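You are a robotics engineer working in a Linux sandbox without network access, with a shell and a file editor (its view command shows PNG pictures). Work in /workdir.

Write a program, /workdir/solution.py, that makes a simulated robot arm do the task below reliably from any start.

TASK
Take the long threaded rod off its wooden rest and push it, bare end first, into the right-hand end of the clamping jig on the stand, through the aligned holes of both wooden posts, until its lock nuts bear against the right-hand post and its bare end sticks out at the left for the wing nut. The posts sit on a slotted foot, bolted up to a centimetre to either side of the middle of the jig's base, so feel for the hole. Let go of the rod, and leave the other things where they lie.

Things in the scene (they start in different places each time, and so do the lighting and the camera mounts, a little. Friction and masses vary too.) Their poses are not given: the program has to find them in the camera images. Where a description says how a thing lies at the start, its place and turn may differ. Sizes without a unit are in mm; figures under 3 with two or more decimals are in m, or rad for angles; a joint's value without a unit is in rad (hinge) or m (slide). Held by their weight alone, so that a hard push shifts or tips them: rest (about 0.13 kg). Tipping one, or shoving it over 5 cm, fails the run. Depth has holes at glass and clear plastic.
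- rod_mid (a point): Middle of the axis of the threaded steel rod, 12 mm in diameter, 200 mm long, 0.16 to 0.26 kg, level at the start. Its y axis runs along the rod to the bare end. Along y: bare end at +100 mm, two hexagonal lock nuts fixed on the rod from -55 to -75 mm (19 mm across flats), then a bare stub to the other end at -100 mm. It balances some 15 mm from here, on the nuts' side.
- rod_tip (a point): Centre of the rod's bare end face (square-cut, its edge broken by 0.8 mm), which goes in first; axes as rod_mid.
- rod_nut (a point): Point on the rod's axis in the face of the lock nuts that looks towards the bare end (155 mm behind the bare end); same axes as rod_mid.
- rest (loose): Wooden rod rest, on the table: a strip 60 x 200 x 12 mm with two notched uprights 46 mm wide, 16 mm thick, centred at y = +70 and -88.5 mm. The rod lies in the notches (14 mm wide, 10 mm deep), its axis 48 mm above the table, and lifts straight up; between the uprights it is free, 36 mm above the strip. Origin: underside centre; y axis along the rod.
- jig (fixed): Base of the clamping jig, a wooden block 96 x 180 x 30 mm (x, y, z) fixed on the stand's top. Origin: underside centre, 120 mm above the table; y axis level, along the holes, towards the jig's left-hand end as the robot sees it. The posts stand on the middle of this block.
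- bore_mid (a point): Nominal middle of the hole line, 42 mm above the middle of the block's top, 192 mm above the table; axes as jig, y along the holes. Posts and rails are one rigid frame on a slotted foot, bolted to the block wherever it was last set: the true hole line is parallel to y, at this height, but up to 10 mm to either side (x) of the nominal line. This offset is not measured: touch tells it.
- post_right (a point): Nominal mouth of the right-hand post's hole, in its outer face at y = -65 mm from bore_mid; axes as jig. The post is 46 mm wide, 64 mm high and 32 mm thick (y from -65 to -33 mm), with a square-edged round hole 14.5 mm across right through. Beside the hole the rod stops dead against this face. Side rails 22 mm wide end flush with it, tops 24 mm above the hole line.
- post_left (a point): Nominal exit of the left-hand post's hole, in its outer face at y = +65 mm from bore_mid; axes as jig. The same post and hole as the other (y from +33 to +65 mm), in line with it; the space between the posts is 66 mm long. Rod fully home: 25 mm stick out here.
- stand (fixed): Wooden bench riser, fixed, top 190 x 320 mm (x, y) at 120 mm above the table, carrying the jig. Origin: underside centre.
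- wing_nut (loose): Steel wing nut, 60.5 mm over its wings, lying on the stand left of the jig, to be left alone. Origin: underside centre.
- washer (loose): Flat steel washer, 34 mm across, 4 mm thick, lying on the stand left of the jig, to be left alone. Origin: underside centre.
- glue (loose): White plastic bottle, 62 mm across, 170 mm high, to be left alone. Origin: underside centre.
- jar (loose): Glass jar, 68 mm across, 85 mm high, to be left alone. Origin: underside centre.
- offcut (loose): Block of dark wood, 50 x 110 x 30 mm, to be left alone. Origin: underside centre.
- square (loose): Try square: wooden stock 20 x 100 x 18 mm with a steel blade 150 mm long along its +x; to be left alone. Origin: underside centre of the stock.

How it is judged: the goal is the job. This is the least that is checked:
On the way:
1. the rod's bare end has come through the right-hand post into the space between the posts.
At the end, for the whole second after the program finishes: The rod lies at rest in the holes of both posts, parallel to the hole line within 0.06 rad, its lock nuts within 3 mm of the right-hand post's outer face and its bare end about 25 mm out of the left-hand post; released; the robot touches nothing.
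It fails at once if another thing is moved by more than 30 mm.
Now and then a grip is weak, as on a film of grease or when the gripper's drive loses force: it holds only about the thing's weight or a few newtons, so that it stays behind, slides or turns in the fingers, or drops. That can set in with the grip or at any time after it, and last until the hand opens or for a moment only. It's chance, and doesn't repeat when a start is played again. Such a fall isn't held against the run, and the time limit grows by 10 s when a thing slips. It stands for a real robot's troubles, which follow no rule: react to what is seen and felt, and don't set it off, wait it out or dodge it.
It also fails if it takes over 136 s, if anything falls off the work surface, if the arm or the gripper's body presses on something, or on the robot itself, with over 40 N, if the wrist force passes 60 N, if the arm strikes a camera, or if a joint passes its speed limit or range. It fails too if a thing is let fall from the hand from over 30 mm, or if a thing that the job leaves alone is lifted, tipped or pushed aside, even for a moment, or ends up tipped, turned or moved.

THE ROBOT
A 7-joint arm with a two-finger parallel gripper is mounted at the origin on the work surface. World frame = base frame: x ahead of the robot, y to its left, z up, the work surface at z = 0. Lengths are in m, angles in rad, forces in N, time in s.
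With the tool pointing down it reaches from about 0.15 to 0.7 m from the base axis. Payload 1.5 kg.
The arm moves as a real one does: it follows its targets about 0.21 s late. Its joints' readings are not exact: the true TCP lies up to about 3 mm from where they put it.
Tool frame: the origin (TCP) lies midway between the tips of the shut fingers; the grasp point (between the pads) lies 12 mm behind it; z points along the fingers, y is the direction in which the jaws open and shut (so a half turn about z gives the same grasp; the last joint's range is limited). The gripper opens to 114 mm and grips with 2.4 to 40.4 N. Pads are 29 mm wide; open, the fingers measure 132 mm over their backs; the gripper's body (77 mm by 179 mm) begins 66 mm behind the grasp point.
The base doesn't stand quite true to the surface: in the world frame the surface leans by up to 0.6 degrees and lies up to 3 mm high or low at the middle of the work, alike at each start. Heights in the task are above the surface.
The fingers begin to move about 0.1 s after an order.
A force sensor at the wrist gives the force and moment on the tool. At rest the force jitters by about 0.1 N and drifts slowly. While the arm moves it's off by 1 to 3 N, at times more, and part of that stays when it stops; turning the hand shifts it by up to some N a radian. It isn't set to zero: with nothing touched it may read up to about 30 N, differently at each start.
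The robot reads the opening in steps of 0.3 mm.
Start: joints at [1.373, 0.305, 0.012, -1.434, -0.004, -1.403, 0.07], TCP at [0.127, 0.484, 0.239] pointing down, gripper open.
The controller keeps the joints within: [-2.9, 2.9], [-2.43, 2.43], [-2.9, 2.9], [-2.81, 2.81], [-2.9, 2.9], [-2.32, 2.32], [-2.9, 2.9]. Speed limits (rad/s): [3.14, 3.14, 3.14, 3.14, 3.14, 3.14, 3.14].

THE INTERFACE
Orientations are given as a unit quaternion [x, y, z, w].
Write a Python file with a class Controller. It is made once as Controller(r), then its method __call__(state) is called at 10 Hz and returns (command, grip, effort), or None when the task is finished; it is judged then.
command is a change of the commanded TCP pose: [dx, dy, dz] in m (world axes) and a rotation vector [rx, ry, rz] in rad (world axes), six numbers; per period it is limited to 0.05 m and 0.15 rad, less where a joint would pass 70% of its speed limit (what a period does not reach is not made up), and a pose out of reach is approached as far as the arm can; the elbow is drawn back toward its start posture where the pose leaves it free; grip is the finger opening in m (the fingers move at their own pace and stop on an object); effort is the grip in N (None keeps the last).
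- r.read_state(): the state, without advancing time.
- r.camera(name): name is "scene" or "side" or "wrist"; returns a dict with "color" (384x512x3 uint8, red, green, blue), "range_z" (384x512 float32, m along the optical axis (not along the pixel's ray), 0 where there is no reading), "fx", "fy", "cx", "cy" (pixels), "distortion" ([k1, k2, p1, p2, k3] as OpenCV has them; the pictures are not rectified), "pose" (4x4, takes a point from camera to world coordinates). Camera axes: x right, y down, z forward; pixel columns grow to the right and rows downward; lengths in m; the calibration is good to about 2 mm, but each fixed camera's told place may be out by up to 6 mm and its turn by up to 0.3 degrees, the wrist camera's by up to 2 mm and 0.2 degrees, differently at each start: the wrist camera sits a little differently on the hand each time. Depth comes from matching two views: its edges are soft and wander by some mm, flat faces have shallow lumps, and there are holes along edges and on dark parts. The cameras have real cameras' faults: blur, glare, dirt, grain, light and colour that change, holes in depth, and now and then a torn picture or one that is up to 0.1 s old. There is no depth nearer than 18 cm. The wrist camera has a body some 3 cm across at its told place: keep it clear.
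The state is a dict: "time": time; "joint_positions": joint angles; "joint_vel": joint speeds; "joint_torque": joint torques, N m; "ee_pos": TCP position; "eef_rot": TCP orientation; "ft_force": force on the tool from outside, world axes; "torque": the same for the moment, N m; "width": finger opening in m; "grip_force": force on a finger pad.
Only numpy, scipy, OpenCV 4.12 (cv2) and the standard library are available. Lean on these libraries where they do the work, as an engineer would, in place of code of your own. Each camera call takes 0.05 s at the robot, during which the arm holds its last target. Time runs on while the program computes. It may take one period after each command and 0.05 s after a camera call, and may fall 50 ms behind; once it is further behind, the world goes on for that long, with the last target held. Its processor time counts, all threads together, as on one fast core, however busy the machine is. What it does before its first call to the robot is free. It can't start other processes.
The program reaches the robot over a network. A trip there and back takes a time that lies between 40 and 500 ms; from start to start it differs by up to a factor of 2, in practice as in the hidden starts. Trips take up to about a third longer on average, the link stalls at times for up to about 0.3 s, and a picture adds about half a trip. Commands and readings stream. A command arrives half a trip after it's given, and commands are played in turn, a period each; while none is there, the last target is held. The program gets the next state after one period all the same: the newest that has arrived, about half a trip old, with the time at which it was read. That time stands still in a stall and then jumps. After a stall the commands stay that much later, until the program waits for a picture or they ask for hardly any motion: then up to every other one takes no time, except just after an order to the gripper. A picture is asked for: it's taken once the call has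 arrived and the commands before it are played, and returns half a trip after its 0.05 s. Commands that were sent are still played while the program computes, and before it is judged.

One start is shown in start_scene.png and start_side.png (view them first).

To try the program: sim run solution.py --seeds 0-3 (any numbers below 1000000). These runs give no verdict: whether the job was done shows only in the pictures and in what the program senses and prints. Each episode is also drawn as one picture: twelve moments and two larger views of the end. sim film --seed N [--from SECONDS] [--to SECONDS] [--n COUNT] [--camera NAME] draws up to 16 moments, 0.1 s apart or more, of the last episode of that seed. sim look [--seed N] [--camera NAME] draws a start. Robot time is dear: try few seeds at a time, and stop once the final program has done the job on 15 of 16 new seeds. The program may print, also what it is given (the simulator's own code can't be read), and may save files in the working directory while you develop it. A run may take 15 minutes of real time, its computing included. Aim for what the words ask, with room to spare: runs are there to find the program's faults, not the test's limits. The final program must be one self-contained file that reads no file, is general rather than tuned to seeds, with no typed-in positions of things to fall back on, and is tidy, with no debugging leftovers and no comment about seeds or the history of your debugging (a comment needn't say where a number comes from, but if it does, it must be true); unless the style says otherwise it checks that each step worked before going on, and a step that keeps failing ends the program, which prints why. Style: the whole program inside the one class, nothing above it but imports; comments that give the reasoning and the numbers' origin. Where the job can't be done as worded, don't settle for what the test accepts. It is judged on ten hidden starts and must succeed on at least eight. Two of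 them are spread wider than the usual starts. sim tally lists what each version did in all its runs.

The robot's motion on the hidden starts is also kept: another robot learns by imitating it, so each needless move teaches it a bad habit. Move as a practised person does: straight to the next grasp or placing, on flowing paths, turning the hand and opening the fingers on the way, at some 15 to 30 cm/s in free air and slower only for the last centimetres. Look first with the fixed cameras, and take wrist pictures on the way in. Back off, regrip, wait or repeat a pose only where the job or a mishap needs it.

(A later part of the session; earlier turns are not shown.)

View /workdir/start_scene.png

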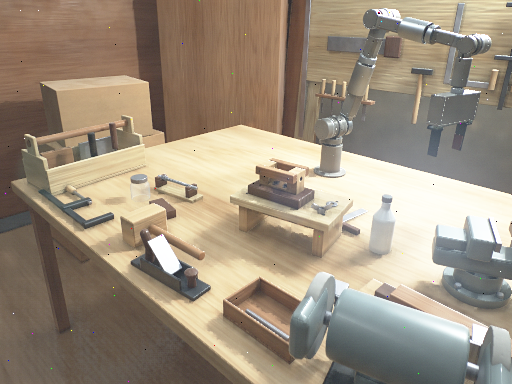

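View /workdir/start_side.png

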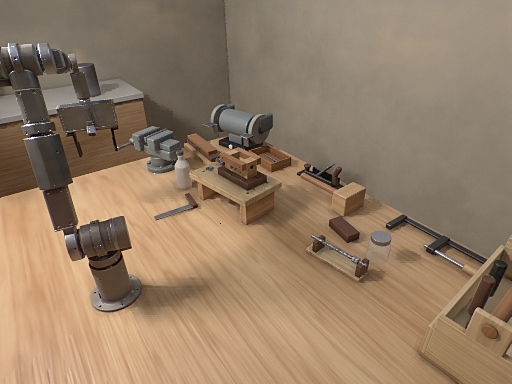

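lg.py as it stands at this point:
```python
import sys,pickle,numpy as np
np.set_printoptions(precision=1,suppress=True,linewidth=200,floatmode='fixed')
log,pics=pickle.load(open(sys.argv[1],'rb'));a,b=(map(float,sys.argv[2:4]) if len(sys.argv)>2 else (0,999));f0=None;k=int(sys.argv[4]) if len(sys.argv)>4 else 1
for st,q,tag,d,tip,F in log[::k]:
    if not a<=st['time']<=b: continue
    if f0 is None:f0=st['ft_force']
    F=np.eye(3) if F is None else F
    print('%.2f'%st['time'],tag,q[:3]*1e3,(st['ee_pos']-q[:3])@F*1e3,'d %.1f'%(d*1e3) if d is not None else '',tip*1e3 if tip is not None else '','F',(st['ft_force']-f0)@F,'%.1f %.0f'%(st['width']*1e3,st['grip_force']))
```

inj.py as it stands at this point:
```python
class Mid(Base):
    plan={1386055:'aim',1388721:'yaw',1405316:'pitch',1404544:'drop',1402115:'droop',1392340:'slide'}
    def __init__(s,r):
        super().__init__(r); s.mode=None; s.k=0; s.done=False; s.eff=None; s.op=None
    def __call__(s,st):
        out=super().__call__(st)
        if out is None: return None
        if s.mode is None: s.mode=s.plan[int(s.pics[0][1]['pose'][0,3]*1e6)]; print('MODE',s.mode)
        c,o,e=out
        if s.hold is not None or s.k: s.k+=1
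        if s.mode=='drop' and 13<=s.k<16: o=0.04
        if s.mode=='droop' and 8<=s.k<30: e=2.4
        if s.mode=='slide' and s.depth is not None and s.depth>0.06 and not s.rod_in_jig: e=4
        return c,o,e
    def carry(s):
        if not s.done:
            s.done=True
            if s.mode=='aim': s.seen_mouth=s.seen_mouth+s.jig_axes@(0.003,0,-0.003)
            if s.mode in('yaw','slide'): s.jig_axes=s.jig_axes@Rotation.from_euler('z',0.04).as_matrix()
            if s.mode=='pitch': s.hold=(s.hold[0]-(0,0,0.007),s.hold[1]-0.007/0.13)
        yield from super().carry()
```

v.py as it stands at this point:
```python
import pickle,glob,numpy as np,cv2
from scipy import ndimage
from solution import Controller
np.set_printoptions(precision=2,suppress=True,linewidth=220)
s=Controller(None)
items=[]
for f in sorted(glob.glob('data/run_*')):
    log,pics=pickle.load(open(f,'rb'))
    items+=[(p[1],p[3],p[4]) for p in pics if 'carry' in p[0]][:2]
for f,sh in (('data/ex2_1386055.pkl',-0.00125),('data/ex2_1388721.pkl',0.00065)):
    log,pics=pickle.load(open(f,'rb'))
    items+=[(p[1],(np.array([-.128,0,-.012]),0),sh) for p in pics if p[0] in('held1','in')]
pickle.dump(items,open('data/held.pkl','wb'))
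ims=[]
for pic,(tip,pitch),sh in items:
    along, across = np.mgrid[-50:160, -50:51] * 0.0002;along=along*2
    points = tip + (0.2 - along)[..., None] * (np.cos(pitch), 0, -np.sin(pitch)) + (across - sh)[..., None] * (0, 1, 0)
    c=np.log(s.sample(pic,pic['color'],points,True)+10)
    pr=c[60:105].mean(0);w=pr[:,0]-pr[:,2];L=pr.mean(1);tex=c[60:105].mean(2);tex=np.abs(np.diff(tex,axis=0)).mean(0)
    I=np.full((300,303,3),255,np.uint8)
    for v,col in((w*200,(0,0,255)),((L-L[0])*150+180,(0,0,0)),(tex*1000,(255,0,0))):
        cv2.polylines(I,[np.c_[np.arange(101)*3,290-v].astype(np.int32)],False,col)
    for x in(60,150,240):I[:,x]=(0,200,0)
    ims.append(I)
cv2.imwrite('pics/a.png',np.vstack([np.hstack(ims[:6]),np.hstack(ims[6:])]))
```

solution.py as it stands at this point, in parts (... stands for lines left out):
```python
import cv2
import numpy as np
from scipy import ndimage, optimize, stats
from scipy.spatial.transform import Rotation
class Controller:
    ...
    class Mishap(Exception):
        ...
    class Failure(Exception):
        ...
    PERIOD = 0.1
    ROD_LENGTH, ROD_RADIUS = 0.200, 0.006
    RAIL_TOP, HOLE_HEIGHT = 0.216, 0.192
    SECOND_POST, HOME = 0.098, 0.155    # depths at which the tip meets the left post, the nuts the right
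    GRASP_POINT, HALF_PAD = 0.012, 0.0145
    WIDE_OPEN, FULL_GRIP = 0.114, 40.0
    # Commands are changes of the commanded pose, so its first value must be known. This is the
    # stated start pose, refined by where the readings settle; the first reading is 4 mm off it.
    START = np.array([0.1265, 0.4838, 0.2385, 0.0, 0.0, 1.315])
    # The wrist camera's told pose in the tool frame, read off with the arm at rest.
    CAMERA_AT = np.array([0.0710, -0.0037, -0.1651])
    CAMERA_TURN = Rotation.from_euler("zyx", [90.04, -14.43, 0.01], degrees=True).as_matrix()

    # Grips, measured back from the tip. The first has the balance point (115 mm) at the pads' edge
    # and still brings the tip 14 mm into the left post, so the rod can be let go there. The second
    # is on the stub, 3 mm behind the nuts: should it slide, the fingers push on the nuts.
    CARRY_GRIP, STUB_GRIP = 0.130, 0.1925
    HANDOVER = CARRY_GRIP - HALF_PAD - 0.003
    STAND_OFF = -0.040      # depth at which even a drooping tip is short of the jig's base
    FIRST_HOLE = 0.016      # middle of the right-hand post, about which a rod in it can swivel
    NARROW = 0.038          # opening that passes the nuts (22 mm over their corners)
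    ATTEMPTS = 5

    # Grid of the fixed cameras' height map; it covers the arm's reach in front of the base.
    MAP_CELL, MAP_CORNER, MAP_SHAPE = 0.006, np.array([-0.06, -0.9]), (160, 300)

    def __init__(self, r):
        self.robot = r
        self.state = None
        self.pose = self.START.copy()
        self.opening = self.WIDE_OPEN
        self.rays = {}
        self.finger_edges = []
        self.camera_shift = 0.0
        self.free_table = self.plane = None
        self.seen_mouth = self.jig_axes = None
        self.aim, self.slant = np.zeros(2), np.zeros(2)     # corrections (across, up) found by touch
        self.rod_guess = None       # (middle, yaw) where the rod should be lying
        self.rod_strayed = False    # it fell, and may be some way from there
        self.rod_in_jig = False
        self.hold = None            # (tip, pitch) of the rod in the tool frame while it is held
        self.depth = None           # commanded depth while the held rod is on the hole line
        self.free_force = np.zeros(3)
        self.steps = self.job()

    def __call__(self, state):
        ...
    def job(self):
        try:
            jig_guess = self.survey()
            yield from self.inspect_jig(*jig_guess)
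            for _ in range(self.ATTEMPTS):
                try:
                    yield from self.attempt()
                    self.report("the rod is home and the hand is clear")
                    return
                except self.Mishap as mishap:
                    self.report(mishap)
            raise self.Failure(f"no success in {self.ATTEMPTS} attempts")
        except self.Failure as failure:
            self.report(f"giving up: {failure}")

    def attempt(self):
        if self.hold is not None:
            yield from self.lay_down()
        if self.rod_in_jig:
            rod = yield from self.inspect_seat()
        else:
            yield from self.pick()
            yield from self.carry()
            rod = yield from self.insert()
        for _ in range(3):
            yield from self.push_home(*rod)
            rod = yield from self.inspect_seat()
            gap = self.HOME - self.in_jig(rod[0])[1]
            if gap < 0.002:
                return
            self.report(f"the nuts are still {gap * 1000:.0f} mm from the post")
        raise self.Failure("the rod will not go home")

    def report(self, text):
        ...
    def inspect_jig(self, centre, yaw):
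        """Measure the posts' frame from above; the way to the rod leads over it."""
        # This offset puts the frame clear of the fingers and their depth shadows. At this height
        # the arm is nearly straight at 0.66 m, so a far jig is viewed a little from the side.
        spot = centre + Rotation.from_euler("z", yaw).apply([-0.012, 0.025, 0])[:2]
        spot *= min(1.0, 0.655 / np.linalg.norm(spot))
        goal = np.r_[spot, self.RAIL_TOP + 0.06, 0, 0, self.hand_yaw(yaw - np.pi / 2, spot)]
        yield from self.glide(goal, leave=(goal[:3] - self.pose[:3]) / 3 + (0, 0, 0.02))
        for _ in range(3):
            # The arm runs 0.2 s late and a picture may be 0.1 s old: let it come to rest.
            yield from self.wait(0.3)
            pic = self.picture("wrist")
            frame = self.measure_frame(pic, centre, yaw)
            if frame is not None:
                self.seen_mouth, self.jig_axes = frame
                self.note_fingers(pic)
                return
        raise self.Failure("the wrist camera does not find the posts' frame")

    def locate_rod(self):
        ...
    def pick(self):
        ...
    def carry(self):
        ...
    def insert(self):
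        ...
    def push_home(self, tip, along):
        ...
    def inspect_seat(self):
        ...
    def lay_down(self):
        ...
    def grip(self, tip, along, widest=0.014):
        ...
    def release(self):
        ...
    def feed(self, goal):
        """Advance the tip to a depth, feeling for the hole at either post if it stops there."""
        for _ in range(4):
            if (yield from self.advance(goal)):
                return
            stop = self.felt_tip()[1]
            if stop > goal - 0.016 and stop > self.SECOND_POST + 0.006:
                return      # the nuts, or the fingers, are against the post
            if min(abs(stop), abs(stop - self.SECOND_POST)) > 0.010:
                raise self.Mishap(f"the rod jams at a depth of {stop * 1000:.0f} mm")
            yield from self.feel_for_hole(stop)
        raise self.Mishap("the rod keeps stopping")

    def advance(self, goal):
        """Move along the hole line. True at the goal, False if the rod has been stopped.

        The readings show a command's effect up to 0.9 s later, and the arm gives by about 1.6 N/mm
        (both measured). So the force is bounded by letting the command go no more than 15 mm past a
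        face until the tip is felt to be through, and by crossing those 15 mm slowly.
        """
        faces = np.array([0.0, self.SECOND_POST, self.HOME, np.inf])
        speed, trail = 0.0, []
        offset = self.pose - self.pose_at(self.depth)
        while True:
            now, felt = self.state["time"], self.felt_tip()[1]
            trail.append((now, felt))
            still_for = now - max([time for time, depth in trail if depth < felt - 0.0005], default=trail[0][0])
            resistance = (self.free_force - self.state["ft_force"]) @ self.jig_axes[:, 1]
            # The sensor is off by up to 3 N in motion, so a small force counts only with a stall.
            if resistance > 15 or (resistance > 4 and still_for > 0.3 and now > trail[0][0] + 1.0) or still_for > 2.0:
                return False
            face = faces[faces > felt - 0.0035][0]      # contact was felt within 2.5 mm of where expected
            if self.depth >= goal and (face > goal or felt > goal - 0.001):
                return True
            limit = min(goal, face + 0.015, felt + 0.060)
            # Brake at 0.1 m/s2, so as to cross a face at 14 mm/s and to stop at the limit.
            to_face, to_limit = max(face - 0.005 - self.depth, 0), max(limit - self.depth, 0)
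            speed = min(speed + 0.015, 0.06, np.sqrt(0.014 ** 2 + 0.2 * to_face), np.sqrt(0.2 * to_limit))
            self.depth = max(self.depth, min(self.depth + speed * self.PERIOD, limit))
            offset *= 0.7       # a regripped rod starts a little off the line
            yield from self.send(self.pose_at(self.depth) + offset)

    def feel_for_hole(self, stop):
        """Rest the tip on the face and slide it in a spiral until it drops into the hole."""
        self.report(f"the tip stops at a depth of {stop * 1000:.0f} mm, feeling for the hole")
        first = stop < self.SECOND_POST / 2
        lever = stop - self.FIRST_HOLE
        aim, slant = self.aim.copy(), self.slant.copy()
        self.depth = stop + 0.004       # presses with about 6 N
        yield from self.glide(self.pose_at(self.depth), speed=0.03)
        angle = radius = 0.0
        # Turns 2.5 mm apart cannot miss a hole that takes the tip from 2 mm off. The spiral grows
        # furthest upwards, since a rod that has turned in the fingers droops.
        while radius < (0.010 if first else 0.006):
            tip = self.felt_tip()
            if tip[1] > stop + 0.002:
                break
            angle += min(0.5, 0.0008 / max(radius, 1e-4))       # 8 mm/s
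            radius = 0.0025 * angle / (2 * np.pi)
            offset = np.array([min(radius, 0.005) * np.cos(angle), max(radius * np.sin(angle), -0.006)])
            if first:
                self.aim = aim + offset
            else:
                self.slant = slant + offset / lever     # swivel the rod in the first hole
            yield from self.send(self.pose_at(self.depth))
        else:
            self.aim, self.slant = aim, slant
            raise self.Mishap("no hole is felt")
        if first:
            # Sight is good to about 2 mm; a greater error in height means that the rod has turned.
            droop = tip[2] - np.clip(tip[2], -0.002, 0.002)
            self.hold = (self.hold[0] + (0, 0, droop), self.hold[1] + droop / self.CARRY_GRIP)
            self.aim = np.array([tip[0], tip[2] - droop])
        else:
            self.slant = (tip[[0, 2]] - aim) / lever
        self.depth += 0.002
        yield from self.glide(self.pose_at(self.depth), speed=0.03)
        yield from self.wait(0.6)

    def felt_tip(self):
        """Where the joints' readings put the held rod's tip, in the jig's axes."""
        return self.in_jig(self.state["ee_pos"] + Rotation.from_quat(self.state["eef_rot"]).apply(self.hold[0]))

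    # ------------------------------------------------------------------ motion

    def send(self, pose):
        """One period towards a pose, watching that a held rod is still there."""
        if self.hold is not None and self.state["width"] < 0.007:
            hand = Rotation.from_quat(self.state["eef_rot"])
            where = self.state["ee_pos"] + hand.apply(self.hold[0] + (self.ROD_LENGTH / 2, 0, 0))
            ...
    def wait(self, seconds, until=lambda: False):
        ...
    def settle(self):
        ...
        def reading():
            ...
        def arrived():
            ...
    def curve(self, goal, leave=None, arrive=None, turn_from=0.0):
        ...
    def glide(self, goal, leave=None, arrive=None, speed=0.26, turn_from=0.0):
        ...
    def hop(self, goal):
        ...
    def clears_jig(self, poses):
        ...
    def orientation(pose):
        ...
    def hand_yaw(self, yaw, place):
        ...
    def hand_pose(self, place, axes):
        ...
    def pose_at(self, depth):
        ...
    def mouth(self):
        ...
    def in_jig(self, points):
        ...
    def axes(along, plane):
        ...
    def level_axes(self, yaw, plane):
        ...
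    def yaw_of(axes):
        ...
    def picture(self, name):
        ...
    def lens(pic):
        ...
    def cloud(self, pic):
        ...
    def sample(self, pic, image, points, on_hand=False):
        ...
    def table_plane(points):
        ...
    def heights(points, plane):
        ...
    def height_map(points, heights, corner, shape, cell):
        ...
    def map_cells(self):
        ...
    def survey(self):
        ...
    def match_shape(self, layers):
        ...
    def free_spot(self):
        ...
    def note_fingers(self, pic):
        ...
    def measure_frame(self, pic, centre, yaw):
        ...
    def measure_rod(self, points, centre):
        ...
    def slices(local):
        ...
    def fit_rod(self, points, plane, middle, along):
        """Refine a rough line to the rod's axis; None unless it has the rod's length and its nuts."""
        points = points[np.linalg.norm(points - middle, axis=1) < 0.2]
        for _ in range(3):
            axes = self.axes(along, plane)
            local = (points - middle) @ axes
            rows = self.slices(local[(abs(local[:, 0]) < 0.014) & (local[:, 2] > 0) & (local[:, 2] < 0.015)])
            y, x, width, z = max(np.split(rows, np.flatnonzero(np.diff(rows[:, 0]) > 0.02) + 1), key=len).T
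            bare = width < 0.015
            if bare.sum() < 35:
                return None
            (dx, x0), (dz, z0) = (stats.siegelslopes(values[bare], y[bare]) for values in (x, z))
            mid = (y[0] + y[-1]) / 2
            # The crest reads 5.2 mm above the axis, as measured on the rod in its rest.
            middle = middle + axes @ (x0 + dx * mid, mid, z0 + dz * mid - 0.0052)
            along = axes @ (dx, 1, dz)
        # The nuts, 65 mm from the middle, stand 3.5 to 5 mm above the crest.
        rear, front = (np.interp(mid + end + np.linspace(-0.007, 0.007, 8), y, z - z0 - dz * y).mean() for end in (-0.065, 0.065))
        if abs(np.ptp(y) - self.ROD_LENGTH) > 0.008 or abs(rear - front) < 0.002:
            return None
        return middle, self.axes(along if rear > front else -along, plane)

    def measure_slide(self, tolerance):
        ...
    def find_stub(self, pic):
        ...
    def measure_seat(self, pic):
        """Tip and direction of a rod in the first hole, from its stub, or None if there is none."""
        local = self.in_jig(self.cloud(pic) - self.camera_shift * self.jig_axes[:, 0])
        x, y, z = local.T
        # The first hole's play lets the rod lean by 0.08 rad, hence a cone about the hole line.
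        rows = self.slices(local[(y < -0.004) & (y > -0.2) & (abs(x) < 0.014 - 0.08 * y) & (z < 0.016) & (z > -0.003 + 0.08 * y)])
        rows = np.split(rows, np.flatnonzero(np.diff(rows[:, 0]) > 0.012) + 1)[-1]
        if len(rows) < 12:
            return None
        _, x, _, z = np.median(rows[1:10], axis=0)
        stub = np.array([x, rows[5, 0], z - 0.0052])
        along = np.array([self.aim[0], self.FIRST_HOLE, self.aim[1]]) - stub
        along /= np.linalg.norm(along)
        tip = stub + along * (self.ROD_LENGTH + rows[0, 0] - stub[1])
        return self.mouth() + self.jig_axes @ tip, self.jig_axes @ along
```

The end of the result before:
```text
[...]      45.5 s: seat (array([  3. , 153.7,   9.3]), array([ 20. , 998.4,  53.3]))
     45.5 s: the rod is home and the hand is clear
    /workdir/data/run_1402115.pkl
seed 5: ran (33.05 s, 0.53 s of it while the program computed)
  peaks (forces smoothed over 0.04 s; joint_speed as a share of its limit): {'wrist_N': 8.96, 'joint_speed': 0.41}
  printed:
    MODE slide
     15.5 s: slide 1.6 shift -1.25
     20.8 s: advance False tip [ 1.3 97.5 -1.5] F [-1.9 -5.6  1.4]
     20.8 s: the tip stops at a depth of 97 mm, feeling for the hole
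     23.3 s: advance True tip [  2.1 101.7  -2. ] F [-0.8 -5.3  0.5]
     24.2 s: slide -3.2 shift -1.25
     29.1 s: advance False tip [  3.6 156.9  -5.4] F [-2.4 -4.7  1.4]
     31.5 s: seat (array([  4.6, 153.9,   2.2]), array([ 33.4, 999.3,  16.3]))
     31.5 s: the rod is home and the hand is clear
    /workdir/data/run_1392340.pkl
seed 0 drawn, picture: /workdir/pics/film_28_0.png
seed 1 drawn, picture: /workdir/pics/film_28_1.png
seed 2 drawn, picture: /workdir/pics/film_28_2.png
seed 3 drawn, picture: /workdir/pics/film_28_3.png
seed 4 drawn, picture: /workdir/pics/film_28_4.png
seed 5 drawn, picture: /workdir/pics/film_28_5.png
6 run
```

```bash
cd /workdir; python3 lg.py data/run_1405316.pkl 14.5 33 2 | cut -d' ' -f1,3- | sed 's/\[[^]]*\]//'; python3 lg.py data/run_1402115.pkl 17 37 3 | cut -d' ' -f1,3- | sed 's/\[[^]]*\]//'
```

```text
14.68  [ 0.0 -9.7  0.0] d 5.8 [-0.1 -3.9 -0.0] F [0.0 0.0 0.0] 11.2 40
14.88  [ 0.0 -9.7  0.0] d 8.6 [ 0.1 -1.1  0.0] F [-0.2 -0.0 -0.2] 11.2 40
15.10  [ -0.3 -11.3   0.1] d 11.4 [0.1 0.2 0.0] F [-0.7  0.1  0.1] 11.2 40
15.26  [ -0.1 -14.0   0.3] d 14.2 [ 0.7  0.3 -0.2] F [-0.2 -1.8  0.0] 11.2 40
15.48  [ -0.5 -14.7   0.9] d 15.0 [ 0.5  0.4 -0.6] F [-0.1 -3.5  0.8] 11.2 40
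15.65  [ -0.3 -14.1   1.0] d 4.5 [ 0.6  0.5 -0.9] F [-0.3 -6.7  1.0] 11.2 40
15.82  [  0.1 -11.3   1.2] d 4.5 [ 0.6  0.6 -1.0] F [-0.2 -8.1  1.3] 11.2 40
16.10  [ 0.2 -7.4  1.4] d 4.5 [ 0.7  0.6 -1.1] F [-0.5 -9.1  1.5] 11.2 40
16.30  [ 0.2 -4.6  1.5] d 4.5 [ 0.7  0.6 -1.1] F [-0.3 -9.4  1.6] 11.2 40
16.49  [ 0.4 -4.1  1.4] d 4.5 [ 0.7  0.6 -1.1] F [-0.2 -8.9  1.3] 11.2 40
16.64  [ 0.4 -4.1  0.8] d 4.5 [ 0.6  0.5 -0.9] F [-0.2 -7.4  1.1] 11.2 40
16.79  [ 1.4 -4.2  0.2] d 4.5 [ 0.7  0.5 -0.7] F [-0.3 -6.2  0.7] 11.2 40
17.09  [ 2.6 -4.2  0.6] d 4.5 [ 0.7  0.4 -0.6] F [-0.3 -5.1  0.6] 11.2 40
17.25  [ 2.5 -4.2  1.9] d 4.5 [ 0.7  0.4 -0.6] F [-0.3 -5.1  0.5] 11.2 40
17.50  [ 1.1 -4.2  2.6] d 4.5 [ 0.7  0.4 -0.6] F [-0.3 -5.2  0.4] 11.2 40
17.68  [-0.8 -4.2  1.3] d 4.5 [ 0.6  0.4 -1.1] F [-0.3 -5.4  1.0] 11.2 40
17.89  [-1.6 -4.3 -1.3] d 4.5 [ 0.6  0.3 -2.2] F [-0.3 -5.3  1.3] 11.2 40
18.09  [-0.8 -4.3 -3.0] d 4.5 [ 0.6  0.3 -2.3] F [-0.0 -5.3  1.4] 11.2 40
18.29  [ 0.4 -4.3 -3.9] d 4.5 [ 0.6  0.3 -2.1] F [-0.2 -5.0  1.2] 11.2 40
18.49  [ 2.5 -4.2 -3.1] d 4.5 [ 0.7  0.4 -1.2] F [-0.4 -5.0  0.3] 11.2 40
18.68  [ 3.9 -4.2 -1.8] d 4.5 [ 0.7  0.4 -0.4] F [-0.2 -5.2 -0.3] 11.2 40
18.87  [ 4.5 -4.2 -0.5] d 4.5 [ 0.7  0.4 -0.4] F [-0.1 -4.9 -0.3] 11.2 40
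18.97  [ 4.9 -4.2  1.1] d 4.5 [ 0.7  0.4 -0.4] F [-0.1 -4.8 -0.4] 11.2 40
19.28  [ 3.8 -4.2  2.2] d 4.5 [ 0.7  0.4 -0.8] F [-0.1 -4.9  0.2] 11.2 40
19.48  [ 1.9 -4.2  3.4] d 4.5 [ 0.2  0.4 -0.8] F [ 0.6 -5.0 -0.1] 11.2 40
19.69  [ 0.3 -4.2  3.5] d 4.5 [-0.0  0.4 -1.6] F [ 0.9 -5.5  0.7] 11.2 40
19.88  [-1.6 -4.2  2.8] d 4.5 [-0.4  0.3 -2.6] F [ 0.5 -5.4  1.2] 11.2 40
20.06  [-2.9 -4.3  2.2] d 4.5 [-0.3  0.3 -2.9] F [ 0.3 -5.7  1.4] 11.2 40
20.29  [-4.1 -4.2  1.4] d 4.5 [-0.1  0.3 -2.9] F [-0.0 -6.0  1.4] 11.2 40
20.48  [-5.1 -4.2 -0.1] d 4.5 [-0.1  0.3 -3.1] F [ 0.0 -5.8  1.7] 11.2 40
20.64  [-4.6 -4.3 -1.8] d 4.5 [-0.0  0.3 -3.4] F [-0.3 -5.7  1.6] 11.2 40
20.88  [-3.5 -4.3 -3.2] d 4.5 [ 0.4  0.3 -3.2] F [-0.9 -6.0  1.4] 11.2 40
21.09  [-2.3 -4.3 -4.2] d 4.5 [ 0.9  0.3 -2.7] F [-1.4 -5.7  0.7] 11.2 40
21.25  [-1.1 -4.2 -4.9] d 4.5 [ 1.0  0.3 -2.1] F [-1.8 -5.8  0.1] 11.2 40
21.43  [ 0.5 -4.2 -4.9] d 4.5 [ 1.5  0.4 -1.1] F [-1.3 -5.7 -0.5] 11.2 40
21.68  [ 2.1 -4.2 -4.3] d 4.5 [ 1.8  0.4 -0.0] F [-0.8 -5.7 -0.5] 11.2 40
21.89  [ 3.1 -4.2 -4.3] d 4.5 [1.6 0.4 0.1] F [-0.1 -5.6 -0.7] 11.2 40
22.08  [ 4.2 -4.1 -4.0] d 4.5 [1.5 0.4 0.1] F [ 0.0 -5.4 -0.9] 11.2 40
22.26  [ 5.4 -4.1 -2.7] d 4.5 [1.5 0.5 0.7] F [-0.0 -5.6 -0.9] 11.2 40
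22.47  [ 5.5 -4.0 -0.3] d 4.5 [1.5 0.5 2.0] F [-0.1 -5.2 -1.1] 11.2 40
22.69  [ 4.9 -4.0  1.4] d 4.5 [1.0 0.6 2.6] F [ 0.5 -5.2 -0.9] 11.2 40
22.89  [ 4.5 -4.0  2.8] d 4.5 [0.4 0.6 2.5] F [ 0.8 -5.4 -0.2] 11.2 40
23.08  [ 3.8 -4.0  3.9] d 4.5 [-0.1  0.6  2.1] F [ 1.1 -5.3  0.1] 11.2 40
23.29  [ 2.9 -4.0  4.6] d 4.5 [-0.7  0.5  1.3] F [ 1.0 -5.7  1.1] 11.2 40
23.46  [ 1.7 -4.1  5.0] d 4.5 [-1.3  0.5  0.3] F [ 0.7 -5.7  1.4] 11.2 40
23.68  [ 0.4 -4.1  4.8] d 4.5 [-1.8  0.4 -1.2] F [ 0.5 -5.6  1.6] 11.2 40
23.89  [-0.6 -4.2  4.6] d 4.5 [-1.9  0.3 -2.1] F [ 0.2 -5.9  1.8] 11.2 40
24.07  [-1.5 -4.2  4.3] d 4.5 [-1.8  0.3 -2.5] F [-0.1 -6.0  1.7] 11.2 40
24.24  [-2.2 -4.2  4.2] d 4.5 [-1.8  0.3 -2.5] F [-0.0 -6.1  1.9] 11.2 40
24.50  [-2.9 -4.2  4.1] d 4.5 [-1.8  0.3 -2.6] F [-0.0 -6.5  2.0] 11.2 40
24.68  [-4.0 -4.2  2.9] d 4.5 [-1.8  0.3 -3.9] F [ 0.0 -6.7  1.8] 11.2 40
24.88  [-4.4 -4.3  1.3] d 4.5 [-1.7  0.3 -4.8] F [-0.4 -6.3  1.6] 11.2 40
25.06  [-4.6 -4.3 -0.0] d 4.5 [-1.3  0.2 -5.1] F [-0.8 -6.5  1.3] 11.2 40
25.26  [-4.4 -4.3 -1.6] d 4.5 [-0.8  0.2 -5.3] F [-0.9 -6.4  0.9] 11.2 40
25.48  [-4.0 -4.3 -3.1] d 4.5 [-0.2  0.2 -5.4] F [-1.6 -6.4  0.6] 11.2 40
25.64  [-3.7 -4.3 -4.3] d 4.5 [ 0.1  0.2 -5.0] F [-1.6 -6.3  0.4] 11.2 40
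25.88  [-2.9 -4.3 -4.9] d 4.5 [ 0.6  0.3 -4.1] F [-1.0 -6.1 -0.6] 11.2 40
26.10  [-2.0 -4.2 -5.1] d 4.5 [ 1.3  0.3 -2.8] F [-1.0 -6.2 -0.9] 11.2 40
26.27  [-1.1 -4.2 -5.3] d 4.5 [ 1.8  0.4 -1.6] F [-1.0 -6.1 -1.3] 11.2 40
26.37  [-0.2 -4.2 -5.9] d 4.5 [ 2.0  0.4 -1.0] F [-0.7 -6.0 -1.6] 11.2 40
26.68  [ 0.6 -4.1 -5.4] d 4.5 [2.1 0.5 0.5] F [-0.4 -6.0 -1.2] 11.2 40
26.86  [ 1.3 -4.1 -5.6] d 4.5 [2.1 0.5 0.9] F [-0.3 -6.0 -1.2] 11.2 40
27.07  [ 1.6 -4.1 -5.9] d 4.5 [2.1 0.5 1.0] F [-0.3 -5.6 -1.3] 11.2 40
27.29  [ 2.1 -4.1 -6.0] d 4.5 [2.1 0.5 1.0] F [-0.2 -5.5 -1.2] 11.2 40
27.49  [ 3.0 -4.0 -4.5] d 4.5 [2.0 0.6 2.2] F [ 0.1 -5.3 -1.3] 11.2 40
27.67  [ 3.9 -3.9 -2.6] d 4.5 [1.9 0.6 3.6] F [-0.1 -5.2 -1.0] 11.2 40
27.90  [ 4.2 -3.8 -0.5] d 4.5 [1.7 0.7 5.0] F [ 0.0 -5.1 -0.9] 11.2 40
28.09  [ 4.3 -3.8  0.8] d 4.5 [1.2 0.8 5.3] F [ 0.3 -4.9 -1.0] 11.2 40
28.29  [ 4.3 -3.7  1.9] d 4.5 [0.8 0.8 5.2] F [ 0.7 -5.2 -0.5] 11.2 40
28.48  [ 4.2 -3.8  3.0] d 4.5 [0.5 0.8 4.9] F [ 1.3 -5.1 -0.2] 11.2 40
28.68  [ 4.1 -3.8  3.9] d 4.5 [0.2 0.8 4.4] F [ 1.5 -5.5  0.3] 11.2 40
28.82  [ 3.5 -3.8  4.9] d 4.5 [-0.5  0.7  3.8] F [ 1.0 -5.5  0.7] 11.2 40
29.06  [ 2.7 -3.9  5.2] d 4.5 [-1.3  0.6  2.4] F [ 0.8 -5.8  1.0] 11.2 40
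29.26  [ 1.9 -4.0  5.2] d 4.5 [-1.9  0.5  0.9] F [ 0.3 -5.9  1.3] 11.2 40
29.50  [ 1.1 -4.1  5.1] d 4.5 [-2.3  0.4 -0.7] F [ 0.4 -5.8  1.4] 11.2 40
29.69  [ 0.5 -4.2  5.0] d 4.5 [-2.4  0.4 -1.7] F [-0.0 -5.9  1.3] 11.2 40
29.87  [-0.1 -4.2  4.3] d 4.5 [-2.4  0.4 -2.4] F [-0.2 -6.2  1.3] 11.2 40
30.09  [-0.4 -4.2  3.7] d 4.5 [-2.3  0.3 -3.0] F [-0.2 -6.3  1.3] 11.2 40
30.28  [-0.8 -4.2  3.5] d 4.5 [-2.4  0.3 -3.2] F [-0.1 -6.1  1.5] 11.2 40
30.48  [-1.5 -4.2  3.5] d 4.5 [-2.4  0.3 -3.2] F [-0.2 -6.2  1.4] 11.2 40
30.63  [-2.4 -4.3  3.4] d 4.5 [-2.4  0.3 -3.3] F [-0.4 -6.3  1.5] 11.2 40
30.89  [-3.4 -4.3  2.2] d 4.5 [-2.4  0.3 -4.6] F [-0.3 -6.3  1.3] 11.2 40
31.07  [-3.7 -4.3  2.1] d 4.5 [-2.3  0.3 -4.6] F [-0.2 -6.5  1.4] 11.2 40
31.27  [-4.2 -4.3  2.1] d 4.5 [-2.2  0.3 -4.7] F [-0.3 -6.6  1.4] 11.2 40
31.48  [-4.5 -4.3  2.1] d 4.5 [-2.0  0.3 -4.8] F [-0.9 -6.5  1.4] 11.2 40
31.67  [-4.5 -4.3  1.8] d 4.5 [-1.5  0.2 -5.0] F [-0.8 -6.5  1.2] 11.2 40
31.87  [-4.4 -4.3  0.4] d 4.5 [-1.1  0.2 -5.3] F [-1.2 -6.3  0.9] 11.2 40
32.10  [-4.1 -4.3 -1.2] d 4.5 [-0.5  0.2 -5.5] F [-1.5 -6.4  0.6] 11.2 40
32.26  [-3.9 -4.3 -2.8] d 4.5 [-0.1  0.2 -5.6] F [-1.4 -6.3  0.6] 11.2 40
32.48  [-3.4 -4.3 -4.5] d 4.5 [ 0.4  0.2 -5.7] F [-1.5 -6.4  0.6] 11.2 40
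32.69  [-3.2 -4.2 -4.6] d 4.5 [ 0.5  0.2 -5.1] F [-1.7 -6.4 -0.2] 11.2 40
32.85  [-2.7 -0.2 -3.9] d 4.5 [ 0.5  0.3 -4.4] F [-1.8 -6.1 -0.7] 11.2 40
17.11  [ -0.6 -23.2   0.2] d 1.6 [ -0.5 -21.6   0.3] F [0.0 0.0 0.0] 11.2 40
17.40  [ -0.5 -12.9  -0.0] d 5.8 [-0.9 -7.1 -0.0] F [0.3 0.0 0.3] 11.2 40
17.71  [ -0.0 -12.0  -0.0] d 10.0 [-0.0 -2.0 -0.0] F [0.3 0.3 0.2] 11.2 40
17.99  [  0.1 -13.4   0.0] d 14.2 [ 0.1  0.9 -0.2] F [-0.0 -0.4  0.2] 11.2 40
18.28  [  1.6 -14.2   0.4] d 15.0 [ 1.8  0.9 -0.8] F [-0.0 -2.3  0.3] 11.2 40
18.54  [  1.4 -12.1   0.4] d 5.0 [ 1.8  1.0 -1.3] F [-0.2 -6.7  1.3] 11.2 40
18.91  [ 1.4 -6.0  0.4] d 5.0 [ 2.2  1.1 -2.0] F [-0.8 -9.9  2.1] 11.2 40
19.20  [ 1.5 -4.0  0.4] d 5.0 [ 2.3  1.1 -2.1] F [ -0.9 -10.3   2.2] 11.2 40
19.49  [ 1.5 -4.0 -0.1] d 5.0 [ 2.2  1.1 -2.0] F [ -0.8 -10.1   2.2] 11.2 40
19.75  [ 3.7 -4.1  0.0] d 5.0 [ 2.6  1.0 -1.7] F [-0.8 -6.9  1.1] 11.2 40
20.07  [ 3.0 -4.1  1.1] d 5.0 [ 2.6  0.9 -2.0] F [-0.4 -5.4  1.2] 11.2 40
20.40  [ 0.7 -4.1  0.5] d 5.0 [ 2.5  0.9 -2.1] F [-0.2 -5.4  1.1] 11.2 40
20.71  [-0.5 -4.1 -2.3] d 5.0 [ 2.4  0.9 -2.5] F [-0.1 -5.4  1.5] 11.2 40
20.99  [ 1.5 -4.2 -4.5] d 5.0 [ 2.4  0.9 -2.8] F [-0.2 -5.3  1.3] 11.2 40
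21.27  [ 3.9 -4.1 -4.4] d 5.0 [ 2.4  0.9 -2.6] F [-0.4 -4.7  1.0] 11.2 40
21.58  [ 5.6 -4.1 -1.4] d 5.0 [ 2.4  1.0 -1.3] F [-0.5 -4.8 -0.2] 11.2 40
21.91  [ 5.2 -4.1  1.1] d 5.0 [ 2.4  1.0 -1.3] F [-0.1 -5.0 -0.1] 11.2 40
22.18  [ 3.9 -4.0  4.1] d 5.0 [ 2.5  1.0 -0.3] F [ 0.2 -4.7 -0.6] 11.2 40
22.48  [ 0.7 -4.0  4.6] d 5.0 [ 1.9  1.0 -0.6] F [ 0.9 -4.8 -0.4] 11.2 40
22.81  [-1.7 -4.0  2.9] d 5.0 [ 1.8  1.0 -2.0] F [ 0.7 -5.6  1.1] 11.2 40
23.08  [-3.2 -4.0  1.2] d 5.0 [ 2.1  1.0 -2.3] F [ 0.4 -6.2  1.4] 11.2 40
23.41  [-4.0 -4.1 -1.5] d 5.0 [ 2.1  0.9 -2.9] F [ 0.5 -6.5  1.6] 11.2 40
23.65  [-3.0 -4.1 -4.9] d 5.0 [ 2.2  0.9 -3.9] F [-0.2 -6.2  1.3] 11.2 40
24.01  [-0.4 -4.1 -6.1] d 5.0 [ 2.6  0.9 -3.1] F [-0.9 -6.0  0.7] 11.2 40
24.29  [ 1.8 -4.1 -6.1] d 5.0 [ 2.7  1.0 -1.9] F [-0.9 -6.1 -0.4] 11.2 40
24.57  [ 4.1 -4.1 -5.2] d 5.0 [ 2.9  1.0 -0.7] F [-0.7 -5.7 -1.0] 11.2 40
24.90  [ 5.4 -4.1 -4.2] d 5.0 [ 2.8  1.0 -0.4] F [-0.2 -5.3 -0.9] 11.2 40
25.20  [ 6.4 -4.0 -1.5] d 5.0 [3.0 1.0 0.9] F [ 0.0 -5.0 -0.9] 11.2 40
25.51  [ 6.7 -4.0  2.5] d 5.0 [3.1 1.1 2.9] F [ 0.3 -5.4 -0.9] 11.2 40
25.82  [ 5.6 -3.9  4.8] d 5.0 [2.3 1.1 2.9] F [ 1.1 -5.5 -0.3] 11.2 40
26.11  [ 4.0 -3.8  6.2] d 5.0 [1.4 1.2 2.0] F [ 1.2 -5.7  1.0] 11.2 40
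26.38  [ 2.2 -3.7  6.6] d 5.0 [0.7 1.3 0.6] F [ 0.8 -6.1  1.4] 11.2 40
26.67  [-0.1 -3.9  5.6] d 5.0 [-0.1  1.1 -1.2] F [ 0.4 -6.2  0.6] 11.2 40
26.96  [-1.4 -4.0  4.8] d 5.0 [ 0.1  1.1 -2.0] F [ 0.2 -6.5  1.8] 11.2 40
27.31  [-2.3 -4.0  4.3] d 5.0 [ 0.3  1.0 -2.4] F [-0.1 -7.0  1.8] 11.2 40
27.61  [-3.6 -4.1  1.8] d 5.0 [ 0.4  1.0 -4.4] F [-0.3 -7.5  1.9] 11.2 40
27.89  [-4.2 -4.1 -1.4] d 5.0 [ 0.4  0.9 -5.9] F [-0.1 -7.3  2.0] 11.2 40
28.20  [-3.5 -4.1 -3.9] d 5.0 [ 0.9  0.9 -6.1] F [-0.7 -7.2  1.3] 11.2 40
28.50  [-2.8 -4.2 -5.9] d 5.0 [ 1.4  0.9 -5.8] F [-1.0 -6.8  0.8] 11.2 40
28.82  [-1.9 -4.1 -7.0] d 5.0 [ 1.7  0.9 -4.7] F [-1.3 -5.9 -0.4] 11.2 40
29.07  [-0.2 -4.1 -7.5] d 5.0 [ 2.7  0.9 -3.0] F [-0.7 -5.9 -0.7] 11.2 40
29.41  [ 1.4 -4.1 -7.2] d 5.0 [ 3.3  1.0 -1.3] F [-0.2 -5.9 -0.9] 11.2 40
29.70  [ 2.6 -4.1 -7.0] d 5.0 [ 3.3  1.0 -0.3] F [-0.0 -5.7 -1.0] 11.2 40
29.96  [ 3.4 -4.1 -6.8] d 5.0 [3.3 1.0 0.0] F [ 0.0 -5.5 -0.8] 11.2 40
30.30  [ 4.1 -4.0 -4.9] d 5.0 [3.3 1.0 1.6] F [ 0.2 -5.0 -0.9] 11.2 40
30.57  [ 5.1 -4.0 -2.1] d 5.0 [3.1 1.0 3.3] F [ 0.3 -4.9 -0.8] 11.2 40
30.92  [ 6.1 -4.0  1.5] d 5.0 [3.1 1.0 5.4] F [ 0.1 -5.4 -1.0] 11.2 40
31.21  [ 5.8 -4.0  3.5] d 5.0 [2.6 1.1 5.3] F [ 0.9 -5.5 -0.8] 11.2 40
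31.50  [ 5.4 -3.9  5.2] d 5.0 [2.0 1.1 4.7] F [ 1.2 -5.8  0.1] 11.2 40
31.78  [ 4.7 -3.9  6.5] d 5.0 [1.5 1.1 3.7] F [ 1.2 -6.1  0.9] 11.2 40
32.11  [ 1.2 12.0  4.2] d 7.0 [-3.1 17.0  3.1] F [ 1.8  3.6 -0.5] 11.2 40
32.35  [-2.5  1.7  0.5] d 7.0 [-3.3  8.2  0.8] F [2.6 0.0 1.6] 11.2 40
32.71  [-4.2 -0.7 -2.5] d 7.0 [-3.7  6.3 -1.1] F [3.4 1.2 3.1] 11.2 40
33.01  [-4.3 -2.0 -2.5] d 7.0 [-3.9  5.0 -1.2] F [3.5 0.9 2.8] 11.2 40
33.28  [-2.8 -2.5 -1.5] d 7.0 [-3.0  4.5 -0.2] F [2.0 0.2 2.1] 11.2 40
33.61  [-1.6 -9.7 -0.9] d 16.0 [-2.0  6.3  0.8] F [0.3 0.0 0.9] 11.2 40
33.84  [ -1.1 -27.1  -0.7] d 34.0 [-1.3  6.8  1.2] F [0.3 0.3 0.3] 11.2 40
34.22  [ -1.3 -44.6  -0.1] d 52.0 [-1.2  7.3  1.7] F [ 0.2 -0.1  0.4] 11.2 40
34.51  [  0.2 -55.2   0.0] d 66.9 [ 0.4 11.7  2.0] F [ 0.2 -0.3  0.3] 11.2 40
34.81  [  0.1 -52.8  -0.0] d 80.7 [-0.0 27.9  2.0] F [-0.2  0.6 -0.3] 11.2 40
35.03  [ -0.2 -50.6  -0.0] d 92.5 [-0.4 41.9  2.0] F [0.3 0.2 0.5] 11.2 40
35.30  [ -0.7 -38.9  -0.0] d 97.0 [-0.9 58.1  2.0] F [ 0.3  0.0 -0.1] 11.2 40
35.69  [  0.1 -26.5   0.0] d 101.2 [ 0.3 74.7  2.0] F [0.4 0.2 0.0] 11.2 40
35.97  [  0.0 -18.2  -0.0] d 105.4 [ 0.2 87.2  2.0] F [ 0.3 -0.5  0.3] 11.2 40
36.31  [  0.1 -14.4   0.0] d 109.6 [ 0.3 95.2  2.0] F [0.3 0.3 0.4] 11.2 40
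36.57  [  0.0 -13.5   0.0] d 112.5 [ 0.3 99.0  2.0] F [0.1 0.2 0.3] 11.2 40
```

```bash
cd /workdir; python3 - <<'E'
s=open('solution.py').read()
def rep(a,b):
    global s
    assert s.count(a)==1,a
    s=s.replace(a,b)
a=s.index("    def feel_for_hole");b=s.index("    def felt_tip")
s=s[:a]+'''    def feel_for_hole(self, stop):
        """Rest the tip on the face and sweep it from side to side until it drops into the hole."""
        self.report(f"the tip stops at a depth of {stop * 1000:.0f} mm, feeling for the hole")
        first = stop < self.SECOND_POST / 2
        lever = stop - self.FIRST_HOLE
        aim, slant = self.aim.copy(), self.slant.copy()
        self.depth = stop + 0.004       # presses with about 5 N (measured)
        yield from self.glide(self.pose_at(self.depth))
        # The wrist gives, and friction makes the tip trail its command by some 4.5 mm (measured):
        # hence wide, straight sweeps. The hole takes the tip from 2 mm off (play and chamfer), so
        # rows 2.2 mm apart cannot miss it. They reach furthest up, as a rod that slips droops.
        rows = 0.0022 * np.array([0, 1, -1, -2, 1, 2, 3, 4, 5] if first else [0, 1, -1, -2, 1, 2])
        tip = self.felt_tip()
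        for phase in np.arange(0, len(rows) - 0.5, self.PERIOD / 1.3):       # 1.3 s a sweep
            before, tip = tip, self.felt_tip()
            if tip[1] > stop + 0.002:
                break
            # The row changes at the turning points, where the phase is k + 0.5.
            row = np.interp(phase, (np.arange(len(rows))[:, None] + (-0.4, 0.4)).ravel(), np.repeat(rows, 2))
            offset = np.array([(0.011 if first else 0.009) * np.sin(np.pi * phase), row])
            if first:
                self.aim = aim + offset
            else:
                self.slant = slant + offset / lever     # swivels the rod in the first hole
            yield from self.send(self.pose_at(self.depth))
        else:
            yield from self.wait(1.0, until=lambda: self.felt_tip()[1] > stop + 0.002)
            before = tip = self.felt_tip()
        if tip[1] <= stop + 0.002:
            self.aim, self.slant, self.jig_doubted = aim, slant, True
            raise self.Mishap("no hole is felt")
        hole = (before + tip)[[0, 2]] / 2
        if first:
            # Sight is good to about 2 mm; a greater error in height means that the rod has turned.
            droop = hole[1] - np.clip(hole[1], -0.002, 0.002)
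            self.hold = (self.hold[0] + (0, 0, droop), self.hold[1] + droop / self.CARRY_GRIP)
            self.aim = hole - (0, droop)
        else:
            self.slant = (hole - aim) / lever
        self.depth += 0.004
        yield from self.glide(self.pose_at(self.depth), speed=0.05)

'''+s[b:]
rep("felt + 0.060)","felt + 0.050)")
rep('''            if resistance > 15 or (resistance > 4 and still_for > 0.3 and now > trail[0][0] + 1.0) or still_for > 2.0:
''','''            pressing = resistance > (2.5 if felt > self.HOME - 0.006 else 4) and now > trail[0][0] + 1.0
            if resistance > 15 or (pressing and still_for > 0.3) or still_for > 2.0:
''')
rep('''            if min(abs(stop), abs(stop - self.SECOND_POST)) > 0.010:
''','''            if min(abs(stop), abs(stop - self.SECOND_POST)) > 0.010:
                yield from self.glide(self.pose_at(stop))
''')
rep("        self.rod_in_jig = False\n        self.hold = None ","        self.rod_in_jig = self.jig_doubted = False\n        self.hold = None ")
rep('''            yield from self.lay_down()
        if self.rod_in_jig:''','''            yield from self.lay_down()
        if self.jig_doubted and not self.rod_in_jig:
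            self.opening, self.jig_doubted = self.WIDE_OPEN, False
            yield from self.inspect_jig((self.mouth() + self.jig_axes[:, 1] * 0.065)[:2], self.yaw_of(self.jig_axes))
        if self.rod_in_jig:''')
rep("        yield from self.glide(goal, leave=(goal[:3] - self.pose[:3]) / 3 + (0, 0, 0.02))","        yield from self.glide(goal, leave=(goal[:3] - self.pose[:3]) * (1 / 3, 1 / 3, 1))")
rep("    ATTEMPTS = 5\n","    LAST_START = 112.0      # an attempt takes some 22 s of the 136 s allowed\n")
rep('''            for _ in range(self.ATTEMPTS):
                try:''','''            for _ in range(6):
                if self.state["time"] > self.LAST_START:
                    break
                try:''')
rep('''f"no success in {self.ATTEMPTS} attempts"''','"one attempt after another has gone wrong"')
a=s.index("        x, y, z = local.T\n        # The first hole's play");
s=s[:a]+'''        x, y, z = local.T
        # The first hole's play lets the rod lean by 0.08 rad, hence a cone about the hole line.
        cone = (y < -0.004) & (y > -0.2) & (abs(x) < 0.014 - 0.08 * y) & (z < 0.016) & (z > -0.003 + 0.08 * y)
        rows = self.slices(local[cone])
        rows = np.split(rows, np.flatnonzero(np.diff(rows[:, 0]) > 0.012) + 1)[-1]
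        rails = (abs(abs(x) - 0.034) < 0.008) & (abs(z - 0.024) < 0.002) & (abs(y) < 0.02)
        if len(rows) < 12 or rails.sum() < 100:
            return None
        stub = np.array([np.median(rows[1:10, 1]), rows[5, 0], np.median(rows[1:10, 3]) - self.CREST])
        crest = cone & (abs(x - stub[0]) < 0.003) & (abs(z - stub[2] - self.CREST) < 0.002) & (abs(y - rows[0, 0]) < 0.02)
        if crest.sum() < 30:
            return None
        # The stub's end is measured from the rails' ends in the same picture, so the errors cancel.
        end = np.percentile(y[crest], 3) - np.percentile(y[rails], 3)
        along = np.array([self.aim[0], self.FIRST_HOLE, self.aim[1]]) - stub
        along /= np.linalg.norm(along)
        tip = stub + along * (self.ROD_LENGTH + end - stub[1])
        return self.mouth() + self.jig_axes @ tip, self.jig_axes @ along
'''
rep('''            # The crest reads 5.2 mm above the axis, as measured on the rod in its rest.
''','')
rep("z0 + dz * mid - 0.0052)","z0 + dz * mid - self.CREST)")
rep('''
    # Grips, measured back''','''    CREST = 0.0052          # how far above its axis the rod's top reads in depth, measured in the rest

    # Grips, measured back''')
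rep("if gap < 0.002:","if gap < 0.0015:")
open('solution.py','w').write(s)
m=open('mk.py').read()
m=m.replace("        if out is None:\n","        if out is None or 133<st['time']<133.3:\n")
open('mk.py','w').write(m)
E
cat > v.py <<'E'
import pickle,glob,numpy as np
from solution import Controller
np.set_printoptions(precision=2,suppress=True)
s=Controller(None)
for f in sorted(glob.glob('data/run_*')):
    log,pics=pickle.load(open(f,'rb'));p=pics[-1];s.camera_shift,s.seen_mouth,s.jig_axes=p[4:7];m=s.measure_seat(p[1]);print(p[0],m and s.in_jig(m[0])*1e3)
E
python3 v.py
cat > inj.py <<'E'
class Mid(Base):
    plan={1386055:(0.003,0,-0.003),1388721:(-0.004,0,0.0),1405316:'pitch',1404544:(0.0,0,0.004),1402115:'yaw',1392340:(-0.002,0,0.002)}
    def __init__(s,r):
        super().__init__(r); s.done=False
    def carry(s):
        if not s.done:
            s.done=True;s.mode=s.plan[int(s.pics[0][1]['pose'][0,3]*1e6)]; print('MODE',s.mode)
            if s.mode=='yaw': s.jig_axes=s.jig_axes@Rotation.from_euler('zx',[-0.04,0.03]).as_matrix()
            elif s.mode=='pitch': s.hold=(s.hold[0]-(0,0,0.007),s.hold[1]-0.007/0.13)
            else: s.seen_mouth=s.seen_mouth+s.jig_axes@s.mode
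        yield from super().carry()
E
python3 mk.py inj.py; sim run dev.py --seeds 0-4
```

```text
inspect_seat/wait [  5.83 155.38   4.21]
inspect_seat/wait [  4.68 155.96   2.28]
inspect_seat/wait [  2.24 154.72   2.06]
inspect_seat/wait [  2.51 155.15   3.07]
inspect_seat/wait [  0.14 155.01   2.51]
seed 0: ran (33.72 s, 0.48 s of it while the program computed)
  peaks (forces smoothed over 0.04 s; joint_speed as a share of its limit): {'wrist_N': 12.35, 'joint_speed': 0.26}
  printed:
    MODE (0.003, 0, -0.003)
     14.5 s: slide 0.4 shift -1.30
     16.9 s: advance False tip [ 0.3  0.1 -0.7] F [ 0.1 -4.8  0.6]
     16.9 s: the tip stops at a depth of 0 mm, feeling for the hole
     23.8 s: advance True tip [ -5.2 102.6   2.2] F [ 3.  -0.8  1.8]
     24.6 s: slide 0.0 shift -1.30
     29.7 s: advance False tip [ -4.6 157.5   1.2] F [ 2.4 -4.9  0.2]
     32.2 s: seat (array([-10.9, 155.9,   2.4]), array([-38.4, 999.3,   2.7]))
     32.2 s: the rod is home and the hand is clear
    /workdir/data/run_1386055.pkl
seed 1: ran (29.47 s, 0.44 s of it while the program computed)
  peaks (forces smoothed over 0.04 s; joint_speed as a share of its limit): {'wrist_N': 10.65, 'joint_speed': 0.23}
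  printed:
    MODE (-0.004, 0, 0.0)
     13.2 s: slide 0.0 shift 0.65
     15.4 s: advance False tip [-0.9 -0.  -0.6] F [ 0.7 -4.5  0.3]
     15.4 s: the tip stops at a depth of -0 mm, feeling for the hole
     20.6 s: advance True tip [  2.1 103.7   1. ] F [ 2.7 -0.9 -2.3]
     21.3 s: slide 0.0 shift 0.65
     25.5 s: advance False tip [  1.6 154.3  -0.2] F [ 1.7 -2.9 -1.4]
     28.0 s: seat (array([ -3.7, 154.7,   7.5]), array([-36.8, 998.3,  45.8]))
     28.0 s: the rod is home and the hand is clear
    /workdir/data/run_1388721.pkl
seed 2: ran (37.03 s, 0.49 s of it while the program computed)
  peaks (forces smoothed over 0.04 s; joint_speed as a share of its limit): {'wrist_N': 8.73, 'joint_speed': 0.3}
  printed:
    MODE pitch
     13.2 s: slide -0.8 shift -1.05
     15.6 s: advance False tip [ 0.5  1.3 -0.7] F [-0.2 -4.8  0.9]
     15.6 s: the tip stops at a depth of 1 mm, feeling for the hole
     28.6 s: advance True tip [ -1.2 103.    1.6] F [ 5.9 -1.8 -3. ]
     29.2 s: slide -0.8 shift -1.05
     33.2 s: advance False tip [ -1.5 153.8   1.2] F [ 3.5 -3.7 -0.4]
     35.6 s: seat (array([ -9.7, 154.6,  10.1]), array([-50.1, 997.1,  57.9]))
     35.6 s: the rod is home and the hand is clear
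    /workdir/data/run_1405316.pkl
seed 3: ran (47.12 s, 0.87 s of it while the program computed)
  peaks (forces smoothed over 0.04 s; joint_speed as a share of its limit): {'wrist_N': 10.24, 'joint_speed': 0.28}
  printed:
    MODE (0.0, 0, 0.004)
     13.8 s: slide 0.0 shift -0.95
     16.4 s: advance False tip [-0.2  0.5 -0.8] F [-0.1 -5.4  0.4]
     16.4 s: the tip stops at a depth of 0 mm, feeling for the hole
     24.9 s: advance True tip [  1.4 103.   -3. ] F [-5.5 -1.1 -0. ]
     25.6 s: slide 0.0 shift -0.95
     31.8 s: advance False tip [  1.  156.4  -5.8] F [-4.1 -2.5  0.8]
     34.4 s: seat None
     35.3 s: seat None
     35.3 s: the rod is not in the jig
     45.5 s: giving up: the rod is nowhere to be seen
    /workdir/data/run_1404544.pkl
seed 4: ran (63.71 s, 0.57 s of it while the program computed)
  peaks (forces smoothed over 0.04 s; joint_speed as a share of its limit): {'wrist_N': 11.07, 'joint_speed': 0.32}
  printed:
    MODE yaw
     16.0 s: slide 1.2 shift -0.75
     18.5 s: advance False tip [ 1.9 -0.1 -0.9] F [-0.  -5.3  1.1]
     18.5 s: the tip stops at a depth of -0 mm, feeling for the hole
     31.0 s: no hole is felt
     47.8 s: slide -0.4 shift -0.75
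     53.7 s: advance True tip [  0.1 102.6  -0. ] F [-0.3  0.1  0.2]
     54.6 s: slide -0.8 shift -0.75
     59.4 s: advance False tip [  0.7 156.9  -0.9] F [-2.  -2.7 -0.3]
     62.2 s: seat (array([  1.9, 155.1,   1.3]), array([ 13.4, 999.9,   9.3]))
     62.2 s: the rod is home and the hand is clear
    /workdir/data/run_1402115.pkl
seed 0 drawn, picture: /workdir/pics/film_33_0.png
seed 1 drawn, picture: /workdir/pics/film_33_1.png
seed 2 drawn, picture: /workdir/pics/film_33_2.png
seed 3 drawn, picture: /workdir/pics/film_33_3.png
seed 4 drawn, picture: /workdir/pics/film_33_4.png
5 run
```

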